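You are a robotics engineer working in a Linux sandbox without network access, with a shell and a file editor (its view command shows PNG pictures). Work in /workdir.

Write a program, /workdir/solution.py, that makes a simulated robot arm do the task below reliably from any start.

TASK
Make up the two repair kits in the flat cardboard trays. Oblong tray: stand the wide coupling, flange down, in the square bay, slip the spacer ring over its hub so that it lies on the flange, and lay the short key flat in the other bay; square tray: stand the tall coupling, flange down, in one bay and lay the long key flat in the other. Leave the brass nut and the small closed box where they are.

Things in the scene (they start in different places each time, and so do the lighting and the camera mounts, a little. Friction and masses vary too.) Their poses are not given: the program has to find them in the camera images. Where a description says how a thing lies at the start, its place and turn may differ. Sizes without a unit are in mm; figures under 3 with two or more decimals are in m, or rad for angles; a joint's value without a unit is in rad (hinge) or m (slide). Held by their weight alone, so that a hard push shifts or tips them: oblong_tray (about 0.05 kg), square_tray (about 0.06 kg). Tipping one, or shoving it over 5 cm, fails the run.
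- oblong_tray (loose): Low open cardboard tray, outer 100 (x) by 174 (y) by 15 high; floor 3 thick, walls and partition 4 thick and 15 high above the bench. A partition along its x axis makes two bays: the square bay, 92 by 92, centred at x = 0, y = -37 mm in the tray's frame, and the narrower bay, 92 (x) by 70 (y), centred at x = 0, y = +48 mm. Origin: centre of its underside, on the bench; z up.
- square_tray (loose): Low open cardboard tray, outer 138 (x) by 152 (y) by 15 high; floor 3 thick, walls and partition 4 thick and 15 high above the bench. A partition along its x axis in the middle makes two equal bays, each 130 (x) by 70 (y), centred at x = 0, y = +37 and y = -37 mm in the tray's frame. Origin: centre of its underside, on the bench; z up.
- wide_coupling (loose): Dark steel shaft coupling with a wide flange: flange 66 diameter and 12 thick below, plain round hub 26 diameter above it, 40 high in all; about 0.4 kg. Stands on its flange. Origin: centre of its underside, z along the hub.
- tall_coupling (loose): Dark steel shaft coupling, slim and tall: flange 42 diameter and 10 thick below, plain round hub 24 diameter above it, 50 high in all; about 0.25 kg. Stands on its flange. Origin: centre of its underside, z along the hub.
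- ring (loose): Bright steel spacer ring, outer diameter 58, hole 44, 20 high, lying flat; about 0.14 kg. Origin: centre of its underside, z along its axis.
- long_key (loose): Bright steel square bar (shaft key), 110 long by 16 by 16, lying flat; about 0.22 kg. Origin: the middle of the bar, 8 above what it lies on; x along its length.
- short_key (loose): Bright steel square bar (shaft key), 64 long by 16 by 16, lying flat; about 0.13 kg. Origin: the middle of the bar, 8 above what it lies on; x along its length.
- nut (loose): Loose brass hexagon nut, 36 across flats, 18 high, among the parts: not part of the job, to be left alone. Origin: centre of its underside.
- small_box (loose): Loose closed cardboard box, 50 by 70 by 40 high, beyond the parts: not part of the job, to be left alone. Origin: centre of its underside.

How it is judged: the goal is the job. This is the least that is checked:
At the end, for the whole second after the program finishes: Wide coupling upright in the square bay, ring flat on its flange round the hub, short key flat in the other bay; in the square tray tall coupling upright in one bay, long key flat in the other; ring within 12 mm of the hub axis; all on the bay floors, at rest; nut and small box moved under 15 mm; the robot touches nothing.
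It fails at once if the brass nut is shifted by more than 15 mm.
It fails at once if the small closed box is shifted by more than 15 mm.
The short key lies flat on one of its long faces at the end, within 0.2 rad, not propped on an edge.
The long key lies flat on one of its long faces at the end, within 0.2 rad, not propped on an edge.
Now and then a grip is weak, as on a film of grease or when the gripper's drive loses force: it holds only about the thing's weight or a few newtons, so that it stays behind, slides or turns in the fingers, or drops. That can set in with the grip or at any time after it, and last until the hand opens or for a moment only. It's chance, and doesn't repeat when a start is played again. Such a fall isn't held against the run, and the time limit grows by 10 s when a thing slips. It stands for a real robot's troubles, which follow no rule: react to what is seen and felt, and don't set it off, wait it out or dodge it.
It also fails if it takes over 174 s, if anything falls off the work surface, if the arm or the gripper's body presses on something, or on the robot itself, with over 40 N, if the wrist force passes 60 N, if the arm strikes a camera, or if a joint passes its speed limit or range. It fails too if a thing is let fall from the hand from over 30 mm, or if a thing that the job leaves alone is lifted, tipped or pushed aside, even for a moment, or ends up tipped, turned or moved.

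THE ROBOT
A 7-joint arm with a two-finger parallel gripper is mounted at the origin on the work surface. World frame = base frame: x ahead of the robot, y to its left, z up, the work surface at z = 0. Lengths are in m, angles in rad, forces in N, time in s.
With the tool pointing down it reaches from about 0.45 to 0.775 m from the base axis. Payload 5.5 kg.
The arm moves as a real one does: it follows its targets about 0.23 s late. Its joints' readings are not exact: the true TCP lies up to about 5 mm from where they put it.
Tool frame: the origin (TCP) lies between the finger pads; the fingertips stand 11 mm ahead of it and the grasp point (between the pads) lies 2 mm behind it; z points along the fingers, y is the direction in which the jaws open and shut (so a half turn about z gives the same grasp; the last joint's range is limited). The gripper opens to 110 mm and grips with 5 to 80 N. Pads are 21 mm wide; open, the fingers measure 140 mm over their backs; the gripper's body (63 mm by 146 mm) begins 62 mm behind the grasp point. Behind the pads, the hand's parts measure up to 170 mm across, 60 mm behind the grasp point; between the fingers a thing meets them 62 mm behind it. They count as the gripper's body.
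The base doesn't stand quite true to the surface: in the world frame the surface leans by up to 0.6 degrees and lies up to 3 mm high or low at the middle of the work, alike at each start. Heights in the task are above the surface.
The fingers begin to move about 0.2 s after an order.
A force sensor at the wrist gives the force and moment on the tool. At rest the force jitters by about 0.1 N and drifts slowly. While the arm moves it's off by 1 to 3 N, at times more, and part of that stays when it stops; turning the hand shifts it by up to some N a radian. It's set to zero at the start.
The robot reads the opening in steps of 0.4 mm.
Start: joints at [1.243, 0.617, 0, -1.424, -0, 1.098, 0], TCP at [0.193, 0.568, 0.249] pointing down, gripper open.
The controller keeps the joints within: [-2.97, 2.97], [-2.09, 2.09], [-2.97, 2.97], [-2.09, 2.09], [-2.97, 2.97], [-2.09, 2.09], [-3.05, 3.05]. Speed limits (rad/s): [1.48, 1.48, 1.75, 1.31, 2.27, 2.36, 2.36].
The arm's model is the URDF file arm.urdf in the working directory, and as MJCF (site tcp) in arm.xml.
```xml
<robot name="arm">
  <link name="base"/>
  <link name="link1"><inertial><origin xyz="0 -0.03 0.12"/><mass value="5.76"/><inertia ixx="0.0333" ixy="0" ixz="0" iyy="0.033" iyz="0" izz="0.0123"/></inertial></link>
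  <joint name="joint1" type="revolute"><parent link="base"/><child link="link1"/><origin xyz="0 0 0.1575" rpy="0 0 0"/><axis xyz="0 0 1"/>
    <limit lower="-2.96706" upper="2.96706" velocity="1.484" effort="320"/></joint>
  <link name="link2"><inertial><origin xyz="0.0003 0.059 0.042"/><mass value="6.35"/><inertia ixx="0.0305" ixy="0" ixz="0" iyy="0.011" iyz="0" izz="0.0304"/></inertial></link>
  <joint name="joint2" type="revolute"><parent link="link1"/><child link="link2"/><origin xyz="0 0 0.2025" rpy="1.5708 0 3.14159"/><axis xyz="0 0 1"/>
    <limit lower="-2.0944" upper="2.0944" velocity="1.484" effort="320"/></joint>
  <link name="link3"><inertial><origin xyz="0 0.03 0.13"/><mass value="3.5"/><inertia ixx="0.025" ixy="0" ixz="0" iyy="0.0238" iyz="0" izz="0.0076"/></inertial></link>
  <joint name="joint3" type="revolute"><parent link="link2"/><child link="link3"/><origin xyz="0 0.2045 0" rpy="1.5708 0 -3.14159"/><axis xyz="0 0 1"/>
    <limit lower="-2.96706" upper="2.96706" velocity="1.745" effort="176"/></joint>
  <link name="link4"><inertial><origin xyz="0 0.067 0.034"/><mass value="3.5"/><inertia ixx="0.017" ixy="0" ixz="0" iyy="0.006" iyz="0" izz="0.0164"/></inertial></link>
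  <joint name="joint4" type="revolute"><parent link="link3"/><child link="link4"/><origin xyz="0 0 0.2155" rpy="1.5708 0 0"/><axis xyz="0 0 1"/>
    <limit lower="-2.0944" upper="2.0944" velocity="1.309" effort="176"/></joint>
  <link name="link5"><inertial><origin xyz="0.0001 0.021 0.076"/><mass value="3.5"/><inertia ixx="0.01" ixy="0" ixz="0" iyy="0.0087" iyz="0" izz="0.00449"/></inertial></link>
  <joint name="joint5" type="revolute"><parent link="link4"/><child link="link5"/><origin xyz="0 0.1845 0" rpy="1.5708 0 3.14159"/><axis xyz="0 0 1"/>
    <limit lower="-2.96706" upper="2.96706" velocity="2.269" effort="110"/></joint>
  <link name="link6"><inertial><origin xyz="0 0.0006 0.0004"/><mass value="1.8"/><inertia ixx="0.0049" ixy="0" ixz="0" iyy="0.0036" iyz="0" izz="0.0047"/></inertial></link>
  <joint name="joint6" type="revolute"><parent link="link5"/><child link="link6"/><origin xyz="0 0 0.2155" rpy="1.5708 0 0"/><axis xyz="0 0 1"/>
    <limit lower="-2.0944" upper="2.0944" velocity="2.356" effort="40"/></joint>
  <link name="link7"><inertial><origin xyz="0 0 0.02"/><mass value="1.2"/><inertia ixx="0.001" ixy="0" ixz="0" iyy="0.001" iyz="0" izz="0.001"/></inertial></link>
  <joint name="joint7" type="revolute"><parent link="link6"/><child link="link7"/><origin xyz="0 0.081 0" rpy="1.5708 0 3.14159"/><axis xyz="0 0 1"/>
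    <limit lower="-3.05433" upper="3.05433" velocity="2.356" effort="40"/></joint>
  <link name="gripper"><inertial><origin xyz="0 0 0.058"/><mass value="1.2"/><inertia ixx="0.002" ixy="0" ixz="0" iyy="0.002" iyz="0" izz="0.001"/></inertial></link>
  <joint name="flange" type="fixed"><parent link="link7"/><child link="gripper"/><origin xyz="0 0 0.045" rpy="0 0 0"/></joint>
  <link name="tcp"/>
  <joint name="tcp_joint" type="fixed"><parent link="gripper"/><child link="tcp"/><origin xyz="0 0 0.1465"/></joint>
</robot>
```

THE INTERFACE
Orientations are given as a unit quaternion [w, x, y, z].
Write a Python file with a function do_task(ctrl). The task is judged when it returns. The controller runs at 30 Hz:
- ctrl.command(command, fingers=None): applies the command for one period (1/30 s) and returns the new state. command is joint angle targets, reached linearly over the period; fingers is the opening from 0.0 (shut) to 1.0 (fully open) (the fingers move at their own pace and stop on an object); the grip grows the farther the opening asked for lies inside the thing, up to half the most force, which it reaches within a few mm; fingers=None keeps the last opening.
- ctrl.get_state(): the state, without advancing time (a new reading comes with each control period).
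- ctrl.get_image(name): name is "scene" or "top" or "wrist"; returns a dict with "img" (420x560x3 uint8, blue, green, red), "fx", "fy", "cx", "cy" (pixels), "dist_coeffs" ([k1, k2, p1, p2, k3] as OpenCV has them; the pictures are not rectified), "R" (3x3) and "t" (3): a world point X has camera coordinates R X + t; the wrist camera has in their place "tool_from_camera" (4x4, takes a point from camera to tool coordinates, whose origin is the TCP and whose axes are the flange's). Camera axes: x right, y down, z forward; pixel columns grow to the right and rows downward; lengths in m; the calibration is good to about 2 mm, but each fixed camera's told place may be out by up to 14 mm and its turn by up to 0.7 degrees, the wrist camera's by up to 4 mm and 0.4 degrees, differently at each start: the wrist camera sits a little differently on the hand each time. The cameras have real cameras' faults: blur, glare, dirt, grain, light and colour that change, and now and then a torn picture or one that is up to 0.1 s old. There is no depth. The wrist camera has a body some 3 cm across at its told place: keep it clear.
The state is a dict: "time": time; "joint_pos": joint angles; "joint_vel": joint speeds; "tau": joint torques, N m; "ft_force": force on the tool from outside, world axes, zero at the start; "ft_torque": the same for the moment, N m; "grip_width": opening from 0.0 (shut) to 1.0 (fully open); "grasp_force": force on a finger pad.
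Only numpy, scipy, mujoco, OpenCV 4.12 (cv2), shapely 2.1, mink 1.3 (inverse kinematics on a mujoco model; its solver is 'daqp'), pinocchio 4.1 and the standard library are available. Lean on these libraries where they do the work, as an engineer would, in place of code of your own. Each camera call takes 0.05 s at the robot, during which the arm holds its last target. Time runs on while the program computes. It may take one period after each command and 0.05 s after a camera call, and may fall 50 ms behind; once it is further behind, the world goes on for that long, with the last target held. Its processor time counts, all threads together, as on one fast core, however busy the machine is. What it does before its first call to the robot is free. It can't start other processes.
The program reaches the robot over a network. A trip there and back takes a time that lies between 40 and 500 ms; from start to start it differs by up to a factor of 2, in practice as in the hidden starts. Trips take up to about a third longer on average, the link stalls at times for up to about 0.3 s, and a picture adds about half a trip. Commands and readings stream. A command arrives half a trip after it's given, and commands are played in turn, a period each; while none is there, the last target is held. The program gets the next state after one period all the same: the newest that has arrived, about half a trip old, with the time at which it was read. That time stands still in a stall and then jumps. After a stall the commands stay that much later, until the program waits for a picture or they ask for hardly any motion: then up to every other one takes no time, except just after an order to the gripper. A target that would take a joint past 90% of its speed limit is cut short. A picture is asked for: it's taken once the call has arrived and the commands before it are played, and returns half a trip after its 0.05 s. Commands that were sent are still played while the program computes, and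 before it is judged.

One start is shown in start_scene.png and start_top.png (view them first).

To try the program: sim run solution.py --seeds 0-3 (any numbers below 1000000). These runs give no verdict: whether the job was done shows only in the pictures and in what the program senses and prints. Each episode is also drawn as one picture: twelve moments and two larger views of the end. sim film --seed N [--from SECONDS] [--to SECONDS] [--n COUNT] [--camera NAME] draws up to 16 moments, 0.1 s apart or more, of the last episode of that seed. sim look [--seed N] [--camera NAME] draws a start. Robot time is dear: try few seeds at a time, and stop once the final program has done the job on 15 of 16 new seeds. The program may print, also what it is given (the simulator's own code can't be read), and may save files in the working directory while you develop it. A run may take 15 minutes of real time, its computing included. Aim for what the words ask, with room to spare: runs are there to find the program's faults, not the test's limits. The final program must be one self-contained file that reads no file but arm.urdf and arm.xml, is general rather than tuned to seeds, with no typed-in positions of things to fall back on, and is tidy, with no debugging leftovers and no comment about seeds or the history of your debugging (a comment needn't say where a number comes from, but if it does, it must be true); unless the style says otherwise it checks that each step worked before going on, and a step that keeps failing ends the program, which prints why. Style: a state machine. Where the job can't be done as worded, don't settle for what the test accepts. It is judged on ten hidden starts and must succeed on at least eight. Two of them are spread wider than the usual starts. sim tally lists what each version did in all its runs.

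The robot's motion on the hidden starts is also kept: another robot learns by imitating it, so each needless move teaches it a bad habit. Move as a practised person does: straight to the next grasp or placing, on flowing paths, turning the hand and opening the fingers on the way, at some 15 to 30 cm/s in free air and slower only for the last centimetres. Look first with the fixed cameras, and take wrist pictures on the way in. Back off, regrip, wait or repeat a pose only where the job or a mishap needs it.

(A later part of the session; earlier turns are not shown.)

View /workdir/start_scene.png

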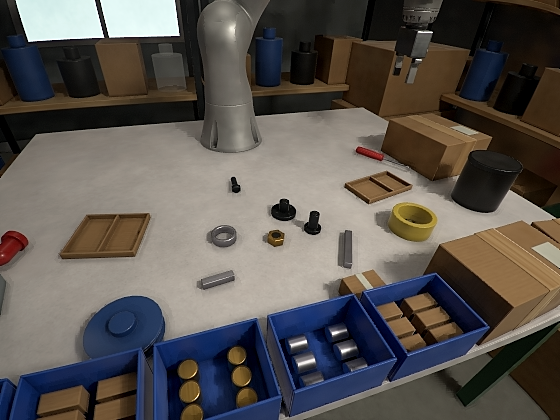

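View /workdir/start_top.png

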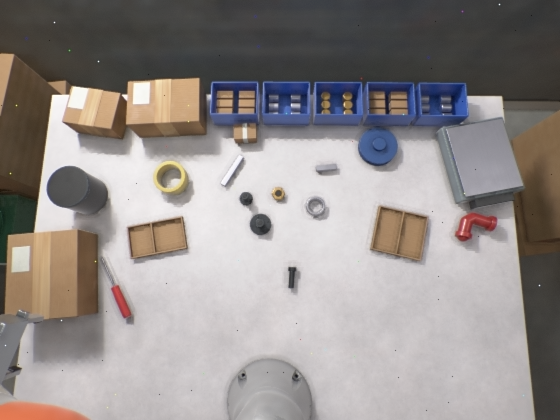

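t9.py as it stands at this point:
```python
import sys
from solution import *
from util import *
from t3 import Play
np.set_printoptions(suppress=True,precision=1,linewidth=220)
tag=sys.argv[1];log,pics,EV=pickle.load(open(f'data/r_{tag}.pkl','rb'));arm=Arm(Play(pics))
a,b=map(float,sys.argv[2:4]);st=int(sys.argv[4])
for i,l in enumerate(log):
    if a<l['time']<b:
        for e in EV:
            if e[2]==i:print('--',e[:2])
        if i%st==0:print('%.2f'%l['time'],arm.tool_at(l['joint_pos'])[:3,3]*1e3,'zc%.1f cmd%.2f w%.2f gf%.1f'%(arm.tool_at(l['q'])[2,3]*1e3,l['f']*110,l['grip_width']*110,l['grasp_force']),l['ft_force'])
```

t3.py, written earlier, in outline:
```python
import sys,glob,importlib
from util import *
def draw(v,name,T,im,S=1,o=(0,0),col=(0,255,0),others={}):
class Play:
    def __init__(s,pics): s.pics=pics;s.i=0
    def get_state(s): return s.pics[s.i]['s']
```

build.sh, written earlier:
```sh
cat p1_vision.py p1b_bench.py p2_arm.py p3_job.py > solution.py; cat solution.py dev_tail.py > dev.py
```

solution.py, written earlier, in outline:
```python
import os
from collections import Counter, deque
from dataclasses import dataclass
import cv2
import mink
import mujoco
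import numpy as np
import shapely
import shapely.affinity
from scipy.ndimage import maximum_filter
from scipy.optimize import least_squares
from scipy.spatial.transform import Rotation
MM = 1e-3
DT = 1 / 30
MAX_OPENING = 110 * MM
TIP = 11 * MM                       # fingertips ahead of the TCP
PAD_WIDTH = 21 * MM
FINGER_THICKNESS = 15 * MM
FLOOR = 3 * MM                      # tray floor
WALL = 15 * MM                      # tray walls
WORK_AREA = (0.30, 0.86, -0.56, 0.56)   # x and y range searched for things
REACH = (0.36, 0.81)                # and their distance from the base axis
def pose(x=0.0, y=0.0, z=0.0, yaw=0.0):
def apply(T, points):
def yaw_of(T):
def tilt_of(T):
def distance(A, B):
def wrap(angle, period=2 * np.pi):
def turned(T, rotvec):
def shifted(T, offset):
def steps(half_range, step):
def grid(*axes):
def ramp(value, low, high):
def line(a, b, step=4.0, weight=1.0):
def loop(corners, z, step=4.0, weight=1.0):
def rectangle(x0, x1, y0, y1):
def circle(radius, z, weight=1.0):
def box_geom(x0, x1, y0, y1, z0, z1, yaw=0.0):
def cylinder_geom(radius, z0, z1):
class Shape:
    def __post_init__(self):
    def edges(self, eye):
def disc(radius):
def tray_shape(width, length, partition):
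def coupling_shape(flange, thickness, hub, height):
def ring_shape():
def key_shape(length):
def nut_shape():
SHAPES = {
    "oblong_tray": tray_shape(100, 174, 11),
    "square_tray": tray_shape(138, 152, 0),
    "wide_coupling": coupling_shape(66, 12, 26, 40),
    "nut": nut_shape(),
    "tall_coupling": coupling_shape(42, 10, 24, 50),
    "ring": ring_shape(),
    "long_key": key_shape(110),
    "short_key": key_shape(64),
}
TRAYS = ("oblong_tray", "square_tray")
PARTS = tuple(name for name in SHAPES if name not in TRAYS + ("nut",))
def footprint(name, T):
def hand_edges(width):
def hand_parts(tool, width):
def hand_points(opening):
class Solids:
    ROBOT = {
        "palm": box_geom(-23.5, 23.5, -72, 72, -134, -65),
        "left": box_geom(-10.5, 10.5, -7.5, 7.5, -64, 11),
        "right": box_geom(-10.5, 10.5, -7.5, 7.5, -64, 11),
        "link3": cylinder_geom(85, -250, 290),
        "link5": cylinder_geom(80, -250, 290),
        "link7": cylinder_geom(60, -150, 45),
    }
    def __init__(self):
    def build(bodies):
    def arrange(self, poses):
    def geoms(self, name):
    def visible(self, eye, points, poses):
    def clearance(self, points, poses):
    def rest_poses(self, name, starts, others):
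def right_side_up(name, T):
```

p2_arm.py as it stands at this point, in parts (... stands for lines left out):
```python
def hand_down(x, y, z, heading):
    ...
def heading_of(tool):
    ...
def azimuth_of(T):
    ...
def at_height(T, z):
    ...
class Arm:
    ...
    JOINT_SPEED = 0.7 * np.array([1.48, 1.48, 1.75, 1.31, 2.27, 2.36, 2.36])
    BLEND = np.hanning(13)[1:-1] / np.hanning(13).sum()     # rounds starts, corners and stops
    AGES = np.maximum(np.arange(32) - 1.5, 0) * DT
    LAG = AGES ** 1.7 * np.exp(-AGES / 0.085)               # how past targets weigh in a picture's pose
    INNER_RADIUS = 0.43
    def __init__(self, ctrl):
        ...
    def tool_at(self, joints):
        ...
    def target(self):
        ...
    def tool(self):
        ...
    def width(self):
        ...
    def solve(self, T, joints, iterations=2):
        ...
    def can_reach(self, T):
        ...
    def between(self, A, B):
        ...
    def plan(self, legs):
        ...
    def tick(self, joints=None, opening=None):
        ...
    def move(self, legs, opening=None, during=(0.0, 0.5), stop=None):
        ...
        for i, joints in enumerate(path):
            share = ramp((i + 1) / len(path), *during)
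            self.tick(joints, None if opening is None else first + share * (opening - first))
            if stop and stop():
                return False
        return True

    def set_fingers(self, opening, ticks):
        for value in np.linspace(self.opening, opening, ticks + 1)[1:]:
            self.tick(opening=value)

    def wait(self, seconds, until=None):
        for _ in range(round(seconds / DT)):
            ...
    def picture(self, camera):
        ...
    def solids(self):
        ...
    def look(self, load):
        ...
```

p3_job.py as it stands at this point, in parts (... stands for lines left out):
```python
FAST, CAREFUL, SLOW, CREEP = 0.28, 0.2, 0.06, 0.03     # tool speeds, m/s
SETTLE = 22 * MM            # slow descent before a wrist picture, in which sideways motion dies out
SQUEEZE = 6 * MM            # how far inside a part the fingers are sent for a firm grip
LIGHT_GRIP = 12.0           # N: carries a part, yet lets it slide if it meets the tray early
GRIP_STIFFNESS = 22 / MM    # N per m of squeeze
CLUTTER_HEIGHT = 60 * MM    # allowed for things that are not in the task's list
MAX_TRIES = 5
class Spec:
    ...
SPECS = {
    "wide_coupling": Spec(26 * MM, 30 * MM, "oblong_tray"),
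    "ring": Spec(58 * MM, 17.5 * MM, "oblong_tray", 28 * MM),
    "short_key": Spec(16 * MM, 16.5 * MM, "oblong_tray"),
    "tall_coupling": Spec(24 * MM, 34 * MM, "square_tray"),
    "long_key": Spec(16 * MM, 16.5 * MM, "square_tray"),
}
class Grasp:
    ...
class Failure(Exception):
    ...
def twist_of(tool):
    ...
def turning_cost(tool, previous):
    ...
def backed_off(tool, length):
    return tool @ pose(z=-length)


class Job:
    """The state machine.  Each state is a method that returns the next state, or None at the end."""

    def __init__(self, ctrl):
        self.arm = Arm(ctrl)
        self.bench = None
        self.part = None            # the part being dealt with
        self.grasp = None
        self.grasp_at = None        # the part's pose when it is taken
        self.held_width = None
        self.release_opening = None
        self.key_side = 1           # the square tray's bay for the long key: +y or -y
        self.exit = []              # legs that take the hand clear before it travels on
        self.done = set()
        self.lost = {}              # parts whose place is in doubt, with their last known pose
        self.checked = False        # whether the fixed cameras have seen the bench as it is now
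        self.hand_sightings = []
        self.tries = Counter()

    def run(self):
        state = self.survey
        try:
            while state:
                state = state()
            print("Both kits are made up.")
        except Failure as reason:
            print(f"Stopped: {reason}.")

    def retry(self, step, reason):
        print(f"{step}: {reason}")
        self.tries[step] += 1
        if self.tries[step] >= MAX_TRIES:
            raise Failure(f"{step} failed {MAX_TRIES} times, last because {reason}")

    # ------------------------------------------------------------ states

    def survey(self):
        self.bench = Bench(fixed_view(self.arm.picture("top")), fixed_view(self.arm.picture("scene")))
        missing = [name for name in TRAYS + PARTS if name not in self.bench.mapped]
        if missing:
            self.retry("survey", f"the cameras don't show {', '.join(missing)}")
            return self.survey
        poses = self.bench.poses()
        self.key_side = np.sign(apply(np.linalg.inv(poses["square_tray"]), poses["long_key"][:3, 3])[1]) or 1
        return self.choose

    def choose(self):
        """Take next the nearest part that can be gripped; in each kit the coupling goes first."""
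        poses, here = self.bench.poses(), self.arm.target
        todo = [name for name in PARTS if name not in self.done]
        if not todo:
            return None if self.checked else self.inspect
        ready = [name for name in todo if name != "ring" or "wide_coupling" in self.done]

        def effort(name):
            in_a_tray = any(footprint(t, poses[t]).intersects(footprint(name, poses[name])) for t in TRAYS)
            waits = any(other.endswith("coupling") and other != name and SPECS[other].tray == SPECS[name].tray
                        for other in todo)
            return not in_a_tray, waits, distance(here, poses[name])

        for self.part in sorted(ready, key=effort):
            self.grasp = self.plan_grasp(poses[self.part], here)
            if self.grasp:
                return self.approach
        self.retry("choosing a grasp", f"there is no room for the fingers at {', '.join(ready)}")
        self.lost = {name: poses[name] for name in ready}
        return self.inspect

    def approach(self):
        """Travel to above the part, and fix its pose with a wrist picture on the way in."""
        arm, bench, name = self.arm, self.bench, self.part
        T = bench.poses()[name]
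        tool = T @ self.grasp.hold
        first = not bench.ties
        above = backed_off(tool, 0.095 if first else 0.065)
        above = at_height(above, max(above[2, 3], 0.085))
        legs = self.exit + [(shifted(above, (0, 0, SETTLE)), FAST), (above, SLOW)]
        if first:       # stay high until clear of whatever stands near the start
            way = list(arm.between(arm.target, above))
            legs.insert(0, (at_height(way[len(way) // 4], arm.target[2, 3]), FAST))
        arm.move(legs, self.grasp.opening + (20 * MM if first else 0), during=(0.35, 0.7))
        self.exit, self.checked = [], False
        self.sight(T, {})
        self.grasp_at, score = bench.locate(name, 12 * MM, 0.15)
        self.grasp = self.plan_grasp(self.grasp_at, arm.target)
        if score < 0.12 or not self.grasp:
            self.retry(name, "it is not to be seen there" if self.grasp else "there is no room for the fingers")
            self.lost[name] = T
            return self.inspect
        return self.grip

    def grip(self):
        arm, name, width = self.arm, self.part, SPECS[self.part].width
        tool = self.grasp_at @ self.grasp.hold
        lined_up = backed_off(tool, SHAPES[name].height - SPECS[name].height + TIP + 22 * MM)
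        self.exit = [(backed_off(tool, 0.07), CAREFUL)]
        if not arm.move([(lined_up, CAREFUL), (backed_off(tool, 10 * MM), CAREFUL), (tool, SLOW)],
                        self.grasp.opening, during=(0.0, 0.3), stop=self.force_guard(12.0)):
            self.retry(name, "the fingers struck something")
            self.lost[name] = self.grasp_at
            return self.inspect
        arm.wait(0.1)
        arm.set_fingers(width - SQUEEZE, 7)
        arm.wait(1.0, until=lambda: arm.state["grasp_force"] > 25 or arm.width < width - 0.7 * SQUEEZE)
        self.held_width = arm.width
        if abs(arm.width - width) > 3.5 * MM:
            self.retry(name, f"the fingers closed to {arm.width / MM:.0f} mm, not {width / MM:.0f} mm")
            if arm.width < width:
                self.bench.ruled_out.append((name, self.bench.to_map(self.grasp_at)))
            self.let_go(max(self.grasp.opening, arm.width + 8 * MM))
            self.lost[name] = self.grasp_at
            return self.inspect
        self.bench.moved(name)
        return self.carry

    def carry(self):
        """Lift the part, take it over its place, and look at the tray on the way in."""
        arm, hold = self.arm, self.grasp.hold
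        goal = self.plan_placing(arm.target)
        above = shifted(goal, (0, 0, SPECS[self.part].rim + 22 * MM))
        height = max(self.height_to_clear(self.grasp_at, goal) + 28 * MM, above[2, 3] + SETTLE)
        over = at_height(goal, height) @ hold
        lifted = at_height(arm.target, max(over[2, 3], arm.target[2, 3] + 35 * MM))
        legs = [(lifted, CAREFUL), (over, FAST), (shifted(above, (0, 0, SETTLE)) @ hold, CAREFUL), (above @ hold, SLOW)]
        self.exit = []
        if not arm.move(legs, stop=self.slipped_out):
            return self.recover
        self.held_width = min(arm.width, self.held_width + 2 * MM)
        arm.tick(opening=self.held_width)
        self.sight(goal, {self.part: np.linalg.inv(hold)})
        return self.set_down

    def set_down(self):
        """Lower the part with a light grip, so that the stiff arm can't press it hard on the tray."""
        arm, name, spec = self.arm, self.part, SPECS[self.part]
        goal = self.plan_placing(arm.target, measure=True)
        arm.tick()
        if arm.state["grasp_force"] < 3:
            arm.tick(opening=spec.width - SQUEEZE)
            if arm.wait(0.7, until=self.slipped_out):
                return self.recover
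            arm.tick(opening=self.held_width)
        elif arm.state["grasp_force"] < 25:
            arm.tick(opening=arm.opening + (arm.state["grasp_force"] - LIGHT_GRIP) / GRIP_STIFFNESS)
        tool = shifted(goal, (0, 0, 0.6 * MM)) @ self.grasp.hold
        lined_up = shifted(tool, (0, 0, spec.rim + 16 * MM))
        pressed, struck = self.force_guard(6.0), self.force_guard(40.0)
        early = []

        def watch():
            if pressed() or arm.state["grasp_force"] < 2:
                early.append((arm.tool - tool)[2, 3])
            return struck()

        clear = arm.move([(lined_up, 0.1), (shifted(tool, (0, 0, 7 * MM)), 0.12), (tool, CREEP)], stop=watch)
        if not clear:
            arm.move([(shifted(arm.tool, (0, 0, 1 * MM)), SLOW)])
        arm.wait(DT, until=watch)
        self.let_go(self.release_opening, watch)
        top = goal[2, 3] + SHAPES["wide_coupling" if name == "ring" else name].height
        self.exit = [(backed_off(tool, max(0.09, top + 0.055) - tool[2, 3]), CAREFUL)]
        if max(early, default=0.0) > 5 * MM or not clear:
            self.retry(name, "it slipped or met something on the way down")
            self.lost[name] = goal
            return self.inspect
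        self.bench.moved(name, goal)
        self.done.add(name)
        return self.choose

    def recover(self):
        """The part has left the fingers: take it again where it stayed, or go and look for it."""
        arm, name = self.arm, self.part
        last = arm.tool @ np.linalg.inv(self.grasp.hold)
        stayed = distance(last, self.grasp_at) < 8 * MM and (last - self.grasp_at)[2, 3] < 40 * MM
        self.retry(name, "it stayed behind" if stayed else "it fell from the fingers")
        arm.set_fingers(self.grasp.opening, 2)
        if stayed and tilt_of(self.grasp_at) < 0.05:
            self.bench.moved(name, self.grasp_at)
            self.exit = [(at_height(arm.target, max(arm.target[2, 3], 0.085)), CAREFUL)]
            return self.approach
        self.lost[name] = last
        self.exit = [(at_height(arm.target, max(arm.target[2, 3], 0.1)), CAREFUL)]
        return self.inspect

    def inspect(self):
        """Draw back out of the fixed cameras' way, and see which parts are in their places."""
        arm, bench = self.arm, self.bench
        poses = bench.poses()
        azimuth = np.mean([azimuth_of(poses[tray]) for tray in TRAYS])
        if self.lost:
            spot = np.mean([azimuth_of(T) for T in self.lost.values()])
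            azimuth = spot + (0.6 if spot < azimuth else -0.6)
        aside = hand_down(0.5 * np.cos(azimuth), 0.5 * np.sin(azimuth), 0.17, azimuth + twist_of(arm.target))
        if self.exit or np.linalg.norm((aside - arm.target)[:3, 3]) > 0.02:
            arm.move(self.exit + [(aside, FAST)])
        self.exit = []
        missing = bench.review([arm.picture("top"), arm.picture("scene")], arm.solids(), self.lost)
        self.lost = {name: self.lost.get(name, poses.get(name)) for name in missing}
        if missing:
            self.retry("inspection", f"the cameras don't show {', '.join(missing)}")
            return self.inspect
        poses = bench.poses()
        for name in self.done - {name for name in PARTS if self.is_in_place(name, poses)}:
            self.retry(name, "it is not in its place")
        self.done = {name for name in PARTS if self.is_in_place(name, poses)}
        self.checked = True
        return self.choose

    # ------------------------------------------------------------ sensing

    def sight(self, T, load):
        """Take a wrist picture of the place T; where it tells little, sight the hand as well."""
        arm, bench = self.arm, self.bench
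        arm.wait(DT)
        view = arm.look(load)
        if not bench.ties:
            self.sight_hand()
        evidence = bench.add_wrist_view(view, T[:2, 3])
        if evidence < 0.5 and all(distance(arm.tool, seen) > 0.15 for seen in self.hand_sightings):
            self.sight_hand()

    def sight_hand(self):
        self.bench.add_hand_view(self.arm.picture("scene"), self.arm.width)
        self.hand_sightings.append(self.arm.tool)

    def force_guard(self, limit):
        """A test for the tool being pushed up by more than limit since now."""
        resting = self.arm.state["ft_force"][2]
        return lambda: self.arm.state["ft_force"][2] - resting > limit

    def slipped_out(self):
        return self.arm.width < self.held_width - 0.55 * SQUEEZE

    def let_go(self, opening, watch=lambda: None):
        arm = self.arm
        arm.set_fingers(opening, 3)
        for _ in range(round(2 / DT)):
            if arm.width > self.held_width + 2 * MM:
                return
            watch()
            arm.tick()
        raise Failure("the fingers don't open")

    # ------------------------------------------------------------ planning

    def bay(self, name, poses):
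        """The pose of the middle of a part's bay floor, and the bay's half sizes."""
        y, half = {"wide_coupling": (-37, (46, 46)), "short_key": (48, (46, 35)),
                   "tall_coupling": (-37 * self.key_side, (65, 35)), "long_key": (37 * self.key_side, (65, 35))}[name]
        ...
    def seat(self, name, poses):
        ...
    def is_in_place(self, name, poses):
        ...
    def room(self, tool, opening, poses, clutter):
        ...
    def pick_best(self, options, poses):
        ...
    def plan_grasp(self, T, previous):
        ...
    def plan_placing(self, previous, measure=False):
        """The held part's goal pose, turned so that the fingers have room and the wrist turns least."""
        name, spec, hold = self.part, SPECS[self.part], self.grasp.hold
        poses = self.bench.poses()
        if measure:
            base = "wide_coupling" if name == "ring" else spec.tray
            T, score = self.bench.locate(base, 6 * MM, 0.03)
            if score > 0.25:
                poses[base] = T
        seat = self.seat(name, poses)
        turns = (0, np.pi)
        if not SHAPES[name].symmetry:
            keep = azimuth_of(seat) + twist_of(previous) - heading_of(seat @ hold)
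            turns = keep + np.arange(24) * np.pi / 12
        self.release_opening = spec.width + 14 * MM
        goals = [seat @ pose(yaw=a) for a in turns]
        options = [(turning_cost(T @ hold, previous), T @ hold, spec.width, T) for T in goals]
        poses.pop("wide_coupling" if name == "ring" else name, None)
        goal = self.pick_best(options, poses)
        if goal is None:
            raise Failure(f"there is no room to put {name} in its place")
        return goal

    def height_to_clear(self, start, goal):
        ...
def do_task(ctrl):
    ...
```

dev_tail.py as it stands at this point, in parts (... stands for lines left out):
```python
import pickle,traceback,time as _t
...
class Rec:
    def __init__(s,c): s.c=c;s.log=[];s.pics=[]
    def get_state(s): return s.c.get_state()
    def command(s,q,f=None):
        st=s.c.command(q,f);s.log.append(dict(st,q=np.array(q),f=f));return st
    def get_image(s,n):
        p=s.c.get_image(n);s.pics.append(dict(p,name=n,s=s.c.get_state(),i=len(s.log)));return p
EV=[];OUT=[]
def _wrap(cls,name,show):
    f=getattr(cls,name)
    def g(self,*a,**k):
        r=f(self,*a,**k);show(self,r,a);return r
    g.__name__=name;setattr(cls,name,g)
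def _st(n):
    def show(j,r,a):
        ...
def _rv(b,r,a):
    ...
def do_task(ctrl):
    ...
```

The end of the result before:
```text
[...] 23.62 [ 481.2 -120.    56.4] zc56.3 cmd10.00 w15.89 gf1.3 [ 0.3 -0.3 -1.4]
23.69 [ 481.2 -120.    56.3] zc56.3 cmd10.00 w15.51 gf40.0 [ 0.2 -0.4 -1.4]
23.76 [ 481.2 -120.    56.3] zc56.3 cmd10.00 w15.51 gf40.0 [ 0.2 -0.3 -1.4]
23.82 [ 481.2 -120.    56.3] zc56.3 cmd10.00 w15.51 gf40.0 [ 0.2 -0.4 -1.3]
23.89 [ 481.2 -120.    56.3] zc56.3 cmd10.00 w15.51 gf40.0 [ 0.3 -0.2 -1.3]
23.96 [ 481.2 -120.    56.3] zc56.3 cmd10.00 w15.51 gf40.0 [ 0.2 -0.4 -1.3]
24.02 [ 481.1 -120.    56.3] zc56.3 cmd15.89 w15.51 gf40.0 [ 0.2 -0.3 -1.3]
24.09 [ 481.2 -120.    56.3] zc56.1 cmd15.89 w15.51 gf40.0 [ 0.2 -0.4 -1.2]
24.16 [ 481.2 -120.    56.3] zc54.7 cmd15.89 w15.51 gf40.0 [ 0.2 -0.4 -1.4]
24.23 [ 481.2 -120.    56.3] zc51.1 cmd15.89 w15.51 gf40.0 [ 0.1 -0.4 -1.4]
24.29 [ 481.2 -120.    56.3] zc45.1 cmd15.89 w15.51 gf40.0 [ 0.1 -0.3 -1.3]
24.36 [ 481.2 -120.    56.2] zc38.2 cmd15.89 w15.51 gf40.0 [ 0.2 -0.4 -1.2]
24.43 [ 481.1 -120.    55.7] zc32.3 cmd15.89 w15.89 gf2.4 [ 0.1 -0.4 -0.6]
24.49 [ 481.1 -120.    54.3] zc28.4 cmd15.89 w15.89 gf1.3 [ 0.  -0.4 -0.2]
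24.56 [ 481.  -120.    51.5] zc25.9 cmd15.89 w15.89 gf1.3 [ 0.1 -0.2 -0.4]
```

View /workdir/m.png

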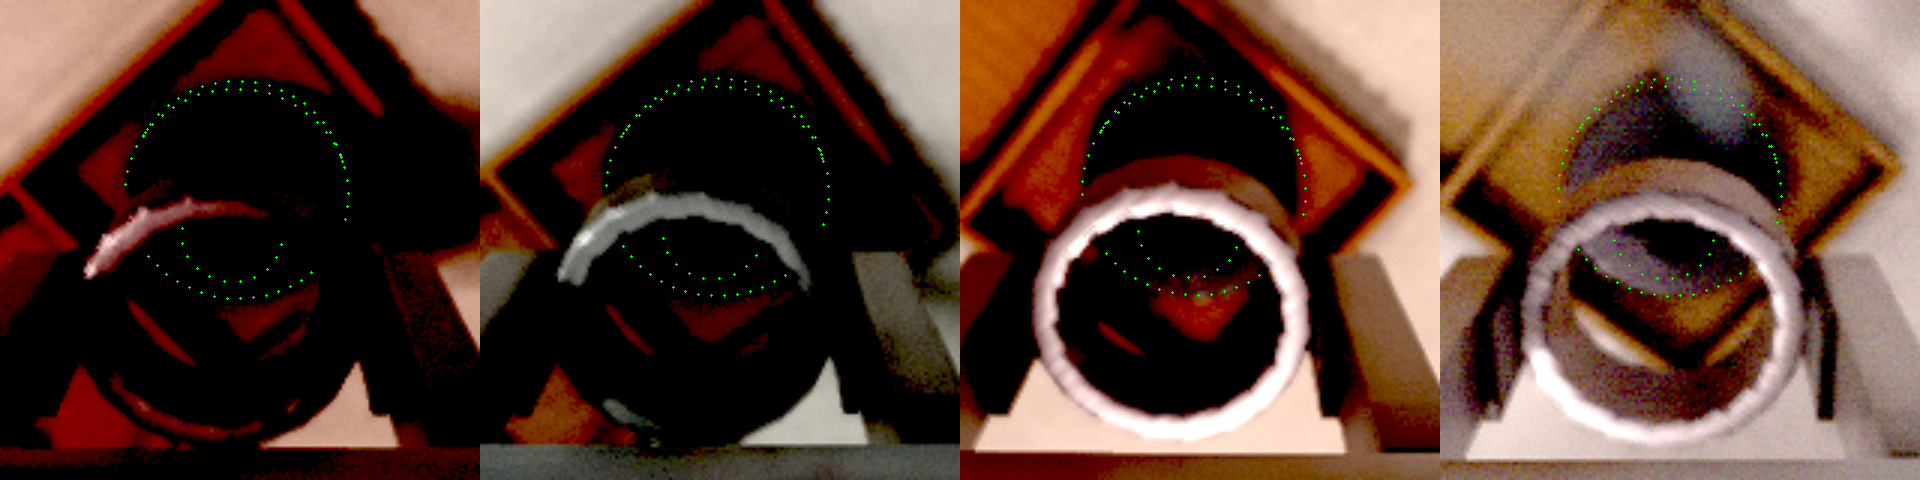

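```bash
cd /workdir; python t9.py 284842 20.3 23.2 4; python - <<'E'
import pickle,glob,numpy as np
for f in glob.glob('data/r_*.pkl'):
    log,pics,EV=pickle.load(open(f,'rb'));r=[]
    for a,b in zip(EV,EV[1:]):
        if b[0]=='carry':
            L=log[a[2]:b[2]];r.append('%s %.1f/%.2f->%.1f'%(b[1][:4],min(l['grasp_force'] for l in L[3:]),L[-1]['f']*110,log[min(b[2]+3,len(log)-1)]['grasp_force']))
    print(f,r)
E
```

```text
20.38 [476.7  19.4  76.2] zc24.3 cmd38.00 w37.83 gf0.0 [-0.2 -0.7  1.2]
20.51 [477.   19.3  59.6] zc19.1 cmd38.00 w37.83 gf0.0 [-0.4 -0.7  0.9]
20.64 [476.9  19.3  41.3] zc18.5 cmd38.00 w37.83 gf0.0 [-0.1 -0.5 -1.2]
20.77 [476.7  19.2  28.7] zc18.5 cmd34.00 w37.83 gf0.0 [-0.3 -0.8 -1. ]
20.91 [476.5  19.2  22.3] zc18.5 cmd18.00 w37.83 gf0.0 [ 0.2 -0.6 -0.6]
21.04 [476.4  19.2  19.8] zc18.5 cmd10.00 w37.83 gf0.0 [-0.1 -0.4 -0.4]
21.18 [476.4  19.2  18.9] zc18.5 cmd10.00 w33.67 gf0.0 [ 0.  -0.6 -0.3]
21.30 [476.4  19.2  18.6] zc18.5 cmd10.00 w19.67 gf0.0 [-0.1 -0.6 -0.1]
-- ('grip', 'short_key')
21.44 [476.4  19.2  18.6] zc19.8 cmd10.00 w15.51 gf40.0 [-1.  -0.6  5.1]
21.57 [476.4  19.2  18.5] zc33.1 cmd10.00 w15.89 gf19.6 [-0.2 -0.9  1.7]
21.71 [476.4  19.2  19. ] zc58.0 cmd10.00 w15.89 gf15.6 [ 0.1 -0.5 -1.8]
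21.84 [476.4  19.2  24.4] zc75.3 cmd10.00 w15.89 gf15.6 [-0.1 -0.7 -2.8]
21.98 [476.7  19.   39.3] zc78.3 cmd10.00 w15.89 gf15.6 [-0.1  0.2 -2.2]
22.11 [477.3  14.   57.7] zc78.3 cmd10.00 w15.89 gf15.6 [ 0.3  0.8 -0.7]
22.24 [478.3  -3.7  69.9] zc77.9 cmd10.00 w15.89 gf15.6 [-0.5  1.3 -0.4]
22.38 [479.7 -32.6  75.2] zc73.8 cmd10.00 w15.89 gf15.6 [-0.4  1.2 -0.9]
22.50 [481. -64.  77.] zc66.2 cmd10.00 w15.89 gf15.6 [-0.3 -1.1 -0.3]
22.64 [481.7 -94.5  76.1] zc59.2 cmd10.00 w15.89 gf15.6 [ 0.4 -2.3 -0.2]
22.77 [ 481.6 -110.2   71.8] zc56.5 cmd10.00 w15.89 gf15.6 [ 0.5 -1.2 -1.2]
22.91 [ 481.4 -116.5   65.6] zc56.3 cmd15.89 w15.89 gf15.6 [ 0.1 -0.7 -1.2]
data/r_489672.pkl ['tall 40.0/23.08->18.8', 'long 40.0/15.51->14.1', 'wide 40.0/25.34->10.8', 'ring 40.0/57.12->17.7', 'shor 39.5/15.51->17.3']
data/r_779783.pkl ['wide 40.0/25.34->10.8', 'tall 40.0/23.08->18.9', 'ring 40.0/57.12->21.8', 'shor 40.0/15.51->13.6', 'long 39.7/15.51->15.2']
data/r_298571.pkl ['wide 32.9/25.34->9.5', 'tall 40.0/23.08->18.7', 'shor 40.0/15.51->13.6', 'long 40.0/15.51->13.6', 'ring 40.0/57.50->20.2']
data/r_284842.pkl ['wide 40.0/25.34->10.8', 'ring 40.0/57.50->22.4', 'shor 15.6/15.89->1.3', 'tall 40.0/23.08->18.7', 'long 40.0/15.51->13.6']
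data/r_417286.pkl ['tall 40.0/23.08->18.8', 'long 40.0/15.51->13.7', 'wide 40.0/25.34->10.9', 'ring 40.0/55.99->12.6', 'shor 40.0/15.51->13.6']
data/r_605459.pkl ['tall 40.0/23.08->18.8', 'long 39.9/15.51->13.7', 'wide 40.0/25.34->10.9', 'ring 40.0/57.50->15.2', 'shor 40.0/15.51->13.8']
data/r_638177.pkl ['tall 40.0/23.08->18.8', 'long 40.0/15.51->13.6', 'wide 40.0/25.34->10.9']
data/r_106957.pkl ['tall 40.0/23.08->18.7', 'wide 40.0/25.34->10.8', 'long 40.0/15.51->13.6', 'shor 40.0/15.51->13.6', 'ring 40.0/57.88->8.8']
data/r_224094.pkl ['tall 40.0/23.08->18.8', 'long 40.0/15.51->13.6']
```

```bash
cd /workdir; python - <<'E'
s=open('p2_arm.py').read()
a=s.index('    def move(');b=s.index('    def set_fingers')
s=s[:a]+'''    def move(self, legs, opening=None, during=(0.0, 0.3), stop=None):
        """Follow the legs; False if the stop test cut them short.

        The fingers go to the opening during the given seconds, counted from the end if negative.
        """
        path, first = self.plan(legs), self.opening
        begin, end = (t if t >= 0 else len(path) * DT + t for t in during)
        for i, joints in enumerate(path):
            share = ramp((i + 1) * DT, begin, max(end, begin + DT))
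            self.tick(joints, None if opening is None else first + share * (opening - first))
            if stop and stop():
                return False
        return True

    def flinch(self, lift, opening=None):
        """Take back at once the motion that the arm has yet to make, and rise a little."""
        goal = self.solve(shifted(self.tool, (0, 0, lift)), self.joints, 4)
        ticks = int(np.max(np.abs(goal - self.joints) / self.JOINT_SPEED) / DT) + 1
        for joints in np.linspace(self.joints, goal, ticks + 1)[1:]:
            self.tick(joints, opening)

'''+s[b:]
open('p2_arm.py','w').write(s)
s=open('p3_job.py').read()
s=s.replace("during=(0.35, 0.7))","during=(0.6, -0.7))")
s=s.replace("self.grasp.opening, during=(0.0, 0.3), stop=self.force_guard(12.0)):\n","self.grasp.opening, stop=self.force_guard(12.0)):\n            arm.flinch(10 * MM)\n")
a=s.index('        if not arm.move(legs, stop=self.slipped_out)');b=s.index('        top = goal[2, 3]')
s=s[:a]+'''        light = min(self.held_width, SPECS[self.part].width - 0.55 * MM)
        if not arm.move(legs, light, during=(-0.4, -0.35), stop=self.slip_guard()):
            return self.recover
        self.sight(goal, {self.part: np.linalg.inv(hold)})
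        return self.set_down

    def set_down(self):
        """Lower the part with a light grip, so that the stiff arm can't press it hard on the tray."""
        arm, name, spec = self.arm, self.part, SPECS[self.part]
        goal = self.plan_placing(arm.target, measure=True)
        tool = shifted(goal, (0, 0, 0.6 * MM)) @ self.grasp.hold
        slipped, pressed, struck = self.slip_guard(), self.force_guard(6.0), self.force_guard(42.0)
        contact_heights = [0.0]

        def trouble():
            height = (arm.tool - tool)[2, 3]
            if pressed():
                contact_heights.append(height)
            return struck() or (slipped() and height > 4 * MM)

        if arm.wait(2 * DT, until=trouble):
            return self.recover
        trim = np.clip((arm.state["grasp_force"] - LIGHT_GRIP) / GRIP_STIFFNESS, -0.2 * MM, 0.3 * MM)
        legs = [(shifted(tool, (0, 0, spec.rim + 16 * MM)), 0.1), (shifted(tool, (0, 0, 7 * MM)), 0.1), (tool, CREEP)]
        if not (arm.move(legs, arm.opening + trim, (0.0, DT), trouble) and self.let_go(spec.width + 14 * MM, trouble)):
            arm.flinch(10 * MM, spec.width + 14 * MM)
            return self.recover
'''+s[b:]
s=s.replace('''        if max(early, default=0.0) > 5 * MM or not clear:
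            self.retry(name, "it slipped or met something on the way down")''','''        if max(contact_heights) > 5 * MM:
            self.retry(name, "it touched down early")''')
a=s.index('    def slipped_out');b=s.index('    # ------------------------------------------------------------ planning')
s=s[:a]+'''    def slip_guard(self):
        """A test for the part having left the fingers: they close in, or press on nothing."""
        forces = deque([1.0, 1.0], 2)

        def slipped():
            forces.append(self.arm.state["grasp_force"])
            return max(forces) < 0.15 or self.arm.width < self.held_width - 0.55 * SQUEEZE

        return slipped

    def let_go(self, opening, trouble=lambda: False):
        """Open the fingers and see them move; False if trouble came first."""
        arm = self.arm
        for tick in range(round(2 / DT)):
            arm.tick(opening=min(opening, self.held_width + (tick + 1) * 5 * MM))
            if arm.width > self.held_width + 2 * MM:
                return True
            if trouble():
                return False
        raise Failure("the fingers don't open")

'''+s[b:]
s=s.replace("        self.release_opening = None\n","").replace("        self.release_opening = spec.width + 14 * MM\n","").replace("22 / MM ","33 / MM ")
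s=s.replace('''        stayed = distance(last, self.grasp_at) < 8 * MM and (last - self.grasp_at)[2, 3] < 40 * MM
''','''        stayed = distance(last, self.grasp_at) < 4 * MM and (last - self.grasp_at)[2, 3] < 40 * MM
''').replace('"it fell from the fingers"','"it slipped from the fingers or was jammed"').replace("        arm.set_fingers(self.grasp.opening, 2)\n","        arm.set_fingers(self.grasp.opening, 2)\n")
open('p3_job.py','w').write(s)
s=open('dev_tail.py').read()
s=s.replace('''    def command(s,q,f=None):
''','''    left=0
    def command(s,q,f=None):
        if s.left>0: s.left-=1;f=(SPECS[JOB.part].width+.004)/.11
        elif DROPS and EV and EV[-1][0] in('grip','carry') and JOB.part in DROPS:
            ph,cond=DROPS[JOB.part]
            if ph==EV[-1][0]:
                T=JOB.arm.tool@np.linalg.inv(JOB.grasp.hold);G=JOB.seat(JOB.part,EV[-1][4])
                if cond(distance(T,G),T[2,3],len(s.log)-EV[-1][2]): s.left=9;del DROPS[JOB.part];print('DROP',JOB.part)
''').replace("EV=[];OUT=[]","EV=[];OUT=[];DROPS={}")
open('dev_tail.py','w').write(s)
E
sh build.sh; cp dev.py drop.py; cat >> drop.py <<'E'
DROPS.update(wide_coupling=('grip',lambda d,z,n:n>2),tall_coupling=('grip',lambda d,z,n:d<.25),ring=('carry',lambda d,z,n:n>6),short_key=('grip',lambda d,z,n:d<.15),long_key=('grip',lambda d,z,n:d<.13))
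E
sim run drop.py --seeds 7; sim run dev.py --seeds 4-5
```

```text
seed 7: ran (46.48 s, 3.9 s of it while the program computed)
  peaks (forces smoothed over 0.04 s; joint_speed as a share of its limit): {'wrist_N': 40.74, 'joint_speed': 0.7}
  printed:
      0.5 survey None 
    DROP wide_coupling
    wide_coupling: it stayed behind
      7.4 recover wide_coupling reg0.93[5.  0.1] loc0.47[ 0.  -0.6] w25.3 f40 o48 tw-0.0
     14.4 set_down wide_coupling reg0.42[5.1 0.3] loc0.45[ 0.  -0.6] w25.3 f40 o48 tw-0.0 reg0.96[ 1.9 -0.3] loc0.52[0. 0.] grip12 Fz-0
    DROP tall_coupling
    tall_coupling: it slipped from the fingers or was jammed
     20.6 recover tall_coupling reg0.78[ 2.3 -1.2] loc0.41[-0.6 -0.6] w23.1 f40 o46 tw-0.0
     23.2 inspect tall_coupling wide 0.48[ 1.8  1.4 -0.2] tall 0.12[ -8.7 -75.8  -0.1] ring 0.29[-171.3  497.6  -14.8] long 0.32[-148.8 -230.7   -3. ] shor 0.46[ 41.4 192.6  -3. ]
    tall_coupling: the fingers closed to 34 mm, not 24 mm
     30.9 inspect tall_coupling reg0.99[8.5 4.7] loc0.13[13.  -8.8] w33.7 f17 o46 tw-0.0 wide 0.48[ 1.4  1.  -0.2] tall 0.16[-12.3 -27.   28.1] tilt1.92 ring 0.29[-171.2  497.2  -14.8] long 0.42[-149.8 -231.    -3. ] shor 0.45[ 41.4 192.6  -3. ]
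    tall_coupling: it is not to be seen there
     36.5 inspect tall_coupling reg1.07[8.  2.6] loc0.11[ 0.6 -4. ] wide 0.48[ 1.4  0.8 -0.2] tall 0.12[ -8.5 -77.8  -0. ] ring 0.30[-171.3  497.4  -14.8] long 0.42[-149.8 -231.1   -3. ] shor 0.45[ 41.4 192.6  -3. ]
    tall_coupling: it is not to be seen there
     41.8 inspect tall_coupling reg0.95[8.4 3.3] loc0.09[  7.4 -11.4] wide 0.48[ 1.4  0.8 -0.2] tall 0.13[-18.4 -67.8  -0. ] ring 0.29[-171.3  497.4  -14.8] long 0.42[-149.8 -231.1   -3. ] shor 0.45[ 41.4 192.6  -3. ]
    tall_coupling: it is not to be seen there
    Stopped: tall_coupling failed 5 times, last because it is not to be seen there.
    tag 779783
seed 7 drawn, picture: /workdir/pics/film_46_7.png
1 run
seed 4: ran (42.99 s, 1.07 s of it while the program computed)
  peaks (forces smoothed over 0.04 s; joint_speed as a share of its limit): {'wrist_N': 5.32, 'joint_speed': 0.69}
  printed:
      0.5 survey None 
     10.9 set_down tall_coupling reg1.27[10.4 -0.9] loc0.46[0.6 0. ] w23.5 f40 o46 tw0.0 reg1.01[13.3 -7.1] loc0.56[ 0.  -0.6] grip11 Fz0
     18.1 set_down long_key reg1.16[12.1 -3.9] loc0.43[-0.6  0. ] w15.5 f40 o38 tw1.2 reg1.35[12.8 -6.4] loc0.57[0. 0.] grip12 Fz0
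     24.8 set_down wide_coupling reg1.64[11.9 -2.3] loc0.42[0.2 0.6] w25.3 f40 o48 tw0.1 reg1.46[11.1 -1.3] loc0.59[0. 0.] grip12 Fz0
     31.9 set_down ring reg1.35[12.4 -3.4] loc0.35[8. 0.] w56.4 f40 o80 tw0.1 reg1.44[10.8 -1.5] loc0.24[3.4 2. ] grip14 Fz0
     39.4 set_down short_key reg0.73[12.2 -2.6] loc0.40[-2.  -0.2] w15.5 f40 o38 tw-1.4 reg1.05[9.6 0.1] loc0.54[ 0.  -0.6] grip12 Fz-0
     41.5 inspect short_key wide 0.33[ 0.1 -1.1 -0.2] tall 0.37[ 0.6  3.2 -0.2] ring 0.41[-6.3 -1.2 -0. ] long 0.60[-2.   2.7  0.2] shor 0.55[ 0.5 -1.5  0.3]
    Both kits are made up.
    tag 638177
seed 5: ran (48.43 s, 1.56 s of it while the program computed)
  peaks (forces smoothed over 0.04 s; joint_speed as a share of its limit): {'wrist_N': 8.25, 'joint_speed': 0.7}
  printed:
      0.5 survey None 
     11.5 set_down tall_coupling reg0.58[ 6.2 -1.5] loc0.31[-0.6  0.6] w23.1 f40 o46 tw-0.0 reg0.49[ 5.4 -0.4] loc0.38[-0.6  0.6] grip13 Fz0
     19.0 set_down long_key reg0.50[ 4.8 -0.4] loc0.30[-1.2  1.4] w15.5 f40 o38 tw1.0 reg0.96[4.  2.1] loc0.43[-0.6  2. ] grip12 Fz0
     27.1 set_down wide_coupling reg0.26[5. 0.] loc0.32[0. 0.] w25.3 f40 o48 tw-0.6 reg0.36[ 6.7 -0.8] loc0.32[ 0.  -1.4] grip12 Fz0
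     34.2 set_down ring reg0.39[4.4 0.9] loc0.27[0.  1.4] w57.5 f40 o80 tw-0.6 reg0.41[ 6.6 -2.2] loc0.12[4.6 7.2] grip0 Fz0
    ring: it slipped from the fingers or was jammed
     34.3 recover ring 
     36.6 inspect ring wide 0.35[ 0.   0.2 -0.2] tall 0.38[-0.6  2.9  0.2] ring 0.45[-0.9 -0.8  0. ] long 0.51[ 1.5 -3.7 -0.2] shor 0.33[ 80.1 441.   -3. ]
     44.8 set_down short_key reg0.43[4.  2.9] loc0.26[ 1.4 -2.6] w15.5 f40 o38 tw0.0 reg0.55[ 5.3 -2. ] loc0.32[-2.  -0.6] grip12 Fz0
     46.9 inspect short_key wide 0.35[-0.1 -0.2 -0.2] tall 0.38[-0.5  3.   0.2] ring 0.45[-1.9 -1.6  0. ] long 0.51[ 1.2 -3.4 -0.2] shor 0.41[-1.   0.3  0.2]
    Both kits are made up.
    tag 224094
seed 4 drawn, picture: /workdir/pics/film_48_4.png
seed 5 drawn, picture: /workdir/pics/film_48_5.png
2 run
```

```bash
cd /workdir; python t9.py 224094 31.6 34.4 3; cat > t11.py <<'E'
import sys
from t3 import *
from solution import *
def show(tag,name,states=('approach','carry','inspect')):
    log,pics,EV=pickle.load(open(f'data/r_{tag}.pkl','rb'));pl=Play(pics);arm=Arm(pl);out=[];prev=0
    B=Bench(fixed_view(pics[0]),fixed_view(pics[1]))
    for e in EV:
        for i in range(prev,e[3]):
            p=pics[i]
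            if p['name']=='wrist':
                pl.i=i;arm.history=deque([l['q'] for l in log[:p['i']]][::-1][:32],32);v=arm.look({} if e[0]=='approach' else {e[1]:np.linalg.inv(e[5])})
                if e[1]!=name or e[0] not in states:continue
                T=e[6] if e[0]=='approach' else arm.tool_at(np.average([l['q'] for l in log[:p['i']]][::-1][:32],axis=0,weights=arm.LAG))@np.linalg.inv(e[5]);R=70
            elif e[0]=='inspect' and e[0] in states and name in e[4]:
                v=B.top if p['name']=='top' else B.scene;T=e[4][name];R=35
            else:continue
            o=(v.project(T[:3,3])-R).astype(int).clip(0);im=p['img'];im=(255*(im/np.percentile(im,99.5)).clip(0,1)**.6).astype('u1')[o[1]:o[1]+2*R,o[0]:o[0]+2*R];S=210/R
            im=cv2.resize(im,(420,420),interpolation=cv2.INTER_CUBIC)
            if p['name']=='wrist':v.hidden_by={};draw(v,name,T,im,S,o)
            out.append(im)
        prev=e[3]
    return out
if __name__=='__main__':
    a=sys.argv[1:];cv2.imwrite('m.png',mont(sum([show(t,n) for t,n in zip(a[::2],a[1::2])],[]),4))
E
python t11.py 638177 ring 779783 tall_coupling
```

View /workdir/m.png

```text
31.68 [594.8  16.8  19.4] zc52.4 cmd52.00 w57.50 gf40.0 [ 1.  -0.8 -1.9]
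31.78 [594.7  16.8  21.8] zc72.4 cmd52.00 w57.50 gf40.0 [ 0.8 -1.1 -2.7]
31.88 [594.8  16.9  29.4] zc91.3 cmd52.00 w57.50 gf40.0 [ 0.8 -0.7 -2.7]
31.98 [595.   16.9  42.5] zc103.9 cmd52.00 w57.50 gf40.0 [ 1.3 -0.8 -2.2]
32.08 [595.3  16.7  59. ] zc107.7 cmd52.00 w57.50 gf40.0 [ 0.7 -0.8 -1.8]
32.18 [595.2  15.1  76.1] zc107.8 cmd52.00 w57.50 gf40.0 [ 1.2  0.8 -1.3]
32.28 [594.2   8.   90.3] zc107.8 cmd52.00 w57.50 gf40.0 [1.9 1.6 0.1]
32.38 [592.   -7.   99.2] zc107.8 cmd52.00 w57.50 gf40.0 [ 1.8  0.8 -0.8]
32.48 [588.9 -28.2 103.8] zc107.8 cmd52.00 w57.50 gf40.0 [ 2.   0.2 -0.5]
32.58 [585.2 -52.8 106. ] zc107.8 cmd52.00 w57.50 gf40.0 [ 1.5 -0.3 -0.5]
32.68 [581.1 -79.  107. ] zc107.8 cmd52.00 w57.50 gf40.0 [ 0.8 -0.4 -0.5]
32.78 [ 576.9 -106.   107.4] zc107.8 cmd52.00 w57.50 gf40.0 [ 2.1 -0.9 -1.9]
32.88 [ 572.7 -133.3  107.6] zc107.8 cmd52.00 w56.36 gf40.1 [ 0.8 -1.1 -1.7]
32.98 [ 568.3 -160.7  107.7] zc107.8 cmd52.00 w55.99 gf40.8 [ 1.4 -0.5 -0.7]
33.08 [ 564.  -188.2  107.8] zc107.8 cmd52.00 w55.99 gf40.8 [ 1.2 -1.5 -1.8]
33.18 [ 559.6 -215.8  107.8] zc107.8 cmd52.00 w55.99 gf40.8 [ 1.3 -0.7 -1.8]
33.28 [ 555.3 -243.4  107.8] zc107.0 cmd52.00 w55.99 gf40.8 [ 1.6 -0.6 -1.1]
33.38 [ 550.9 -271.   107.8] zc103.6 cmd52.00 w55.99 gf40.8 [ 0.3 -1.8 -0.7]
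33.48 [ 546.6 -298.3  107.7] zc98.0 cmd52.00 w55.99 gf40.8 [ 0.6 -1.7 -0.5]
33.58 [ 542.4 -322.7  107. ] zc92.2 cmd57.45 w55.99 gf40.8 [ 0.7 -3.  -0.7]
33.68 [ 539.  -340.1  104.8] zc87.7 cmd57.45 w55.99 gf40.8 [ 0.7 -3.5 -0.7]
33.78 [ 537.  -350.   100.9] zc86.0 cmd57.45 w55.99 gf40.8 [ 1.  -2.8 -1.1]
33.88 [ 535.9 -354.9   96.2] zc85.8 cmd57.45 w56.36 gf14.6 [ 0.5 -1.9 -1.5]
-- ('carry', 'ring')
-- ('set_down', 'ring')
34.27 [ 535.  -358.8   86.6] zc85.8 cmd68.73 w57.50 gf0.0 [ 1.1 -0.9 -0. ]
-- ('recover', 'ring')
34.37 [ 535.  -358.9   86.2] zc86.3 cmd80.00 w57.50 gf0.0 [ 0.9 -1.  -0.1]
```

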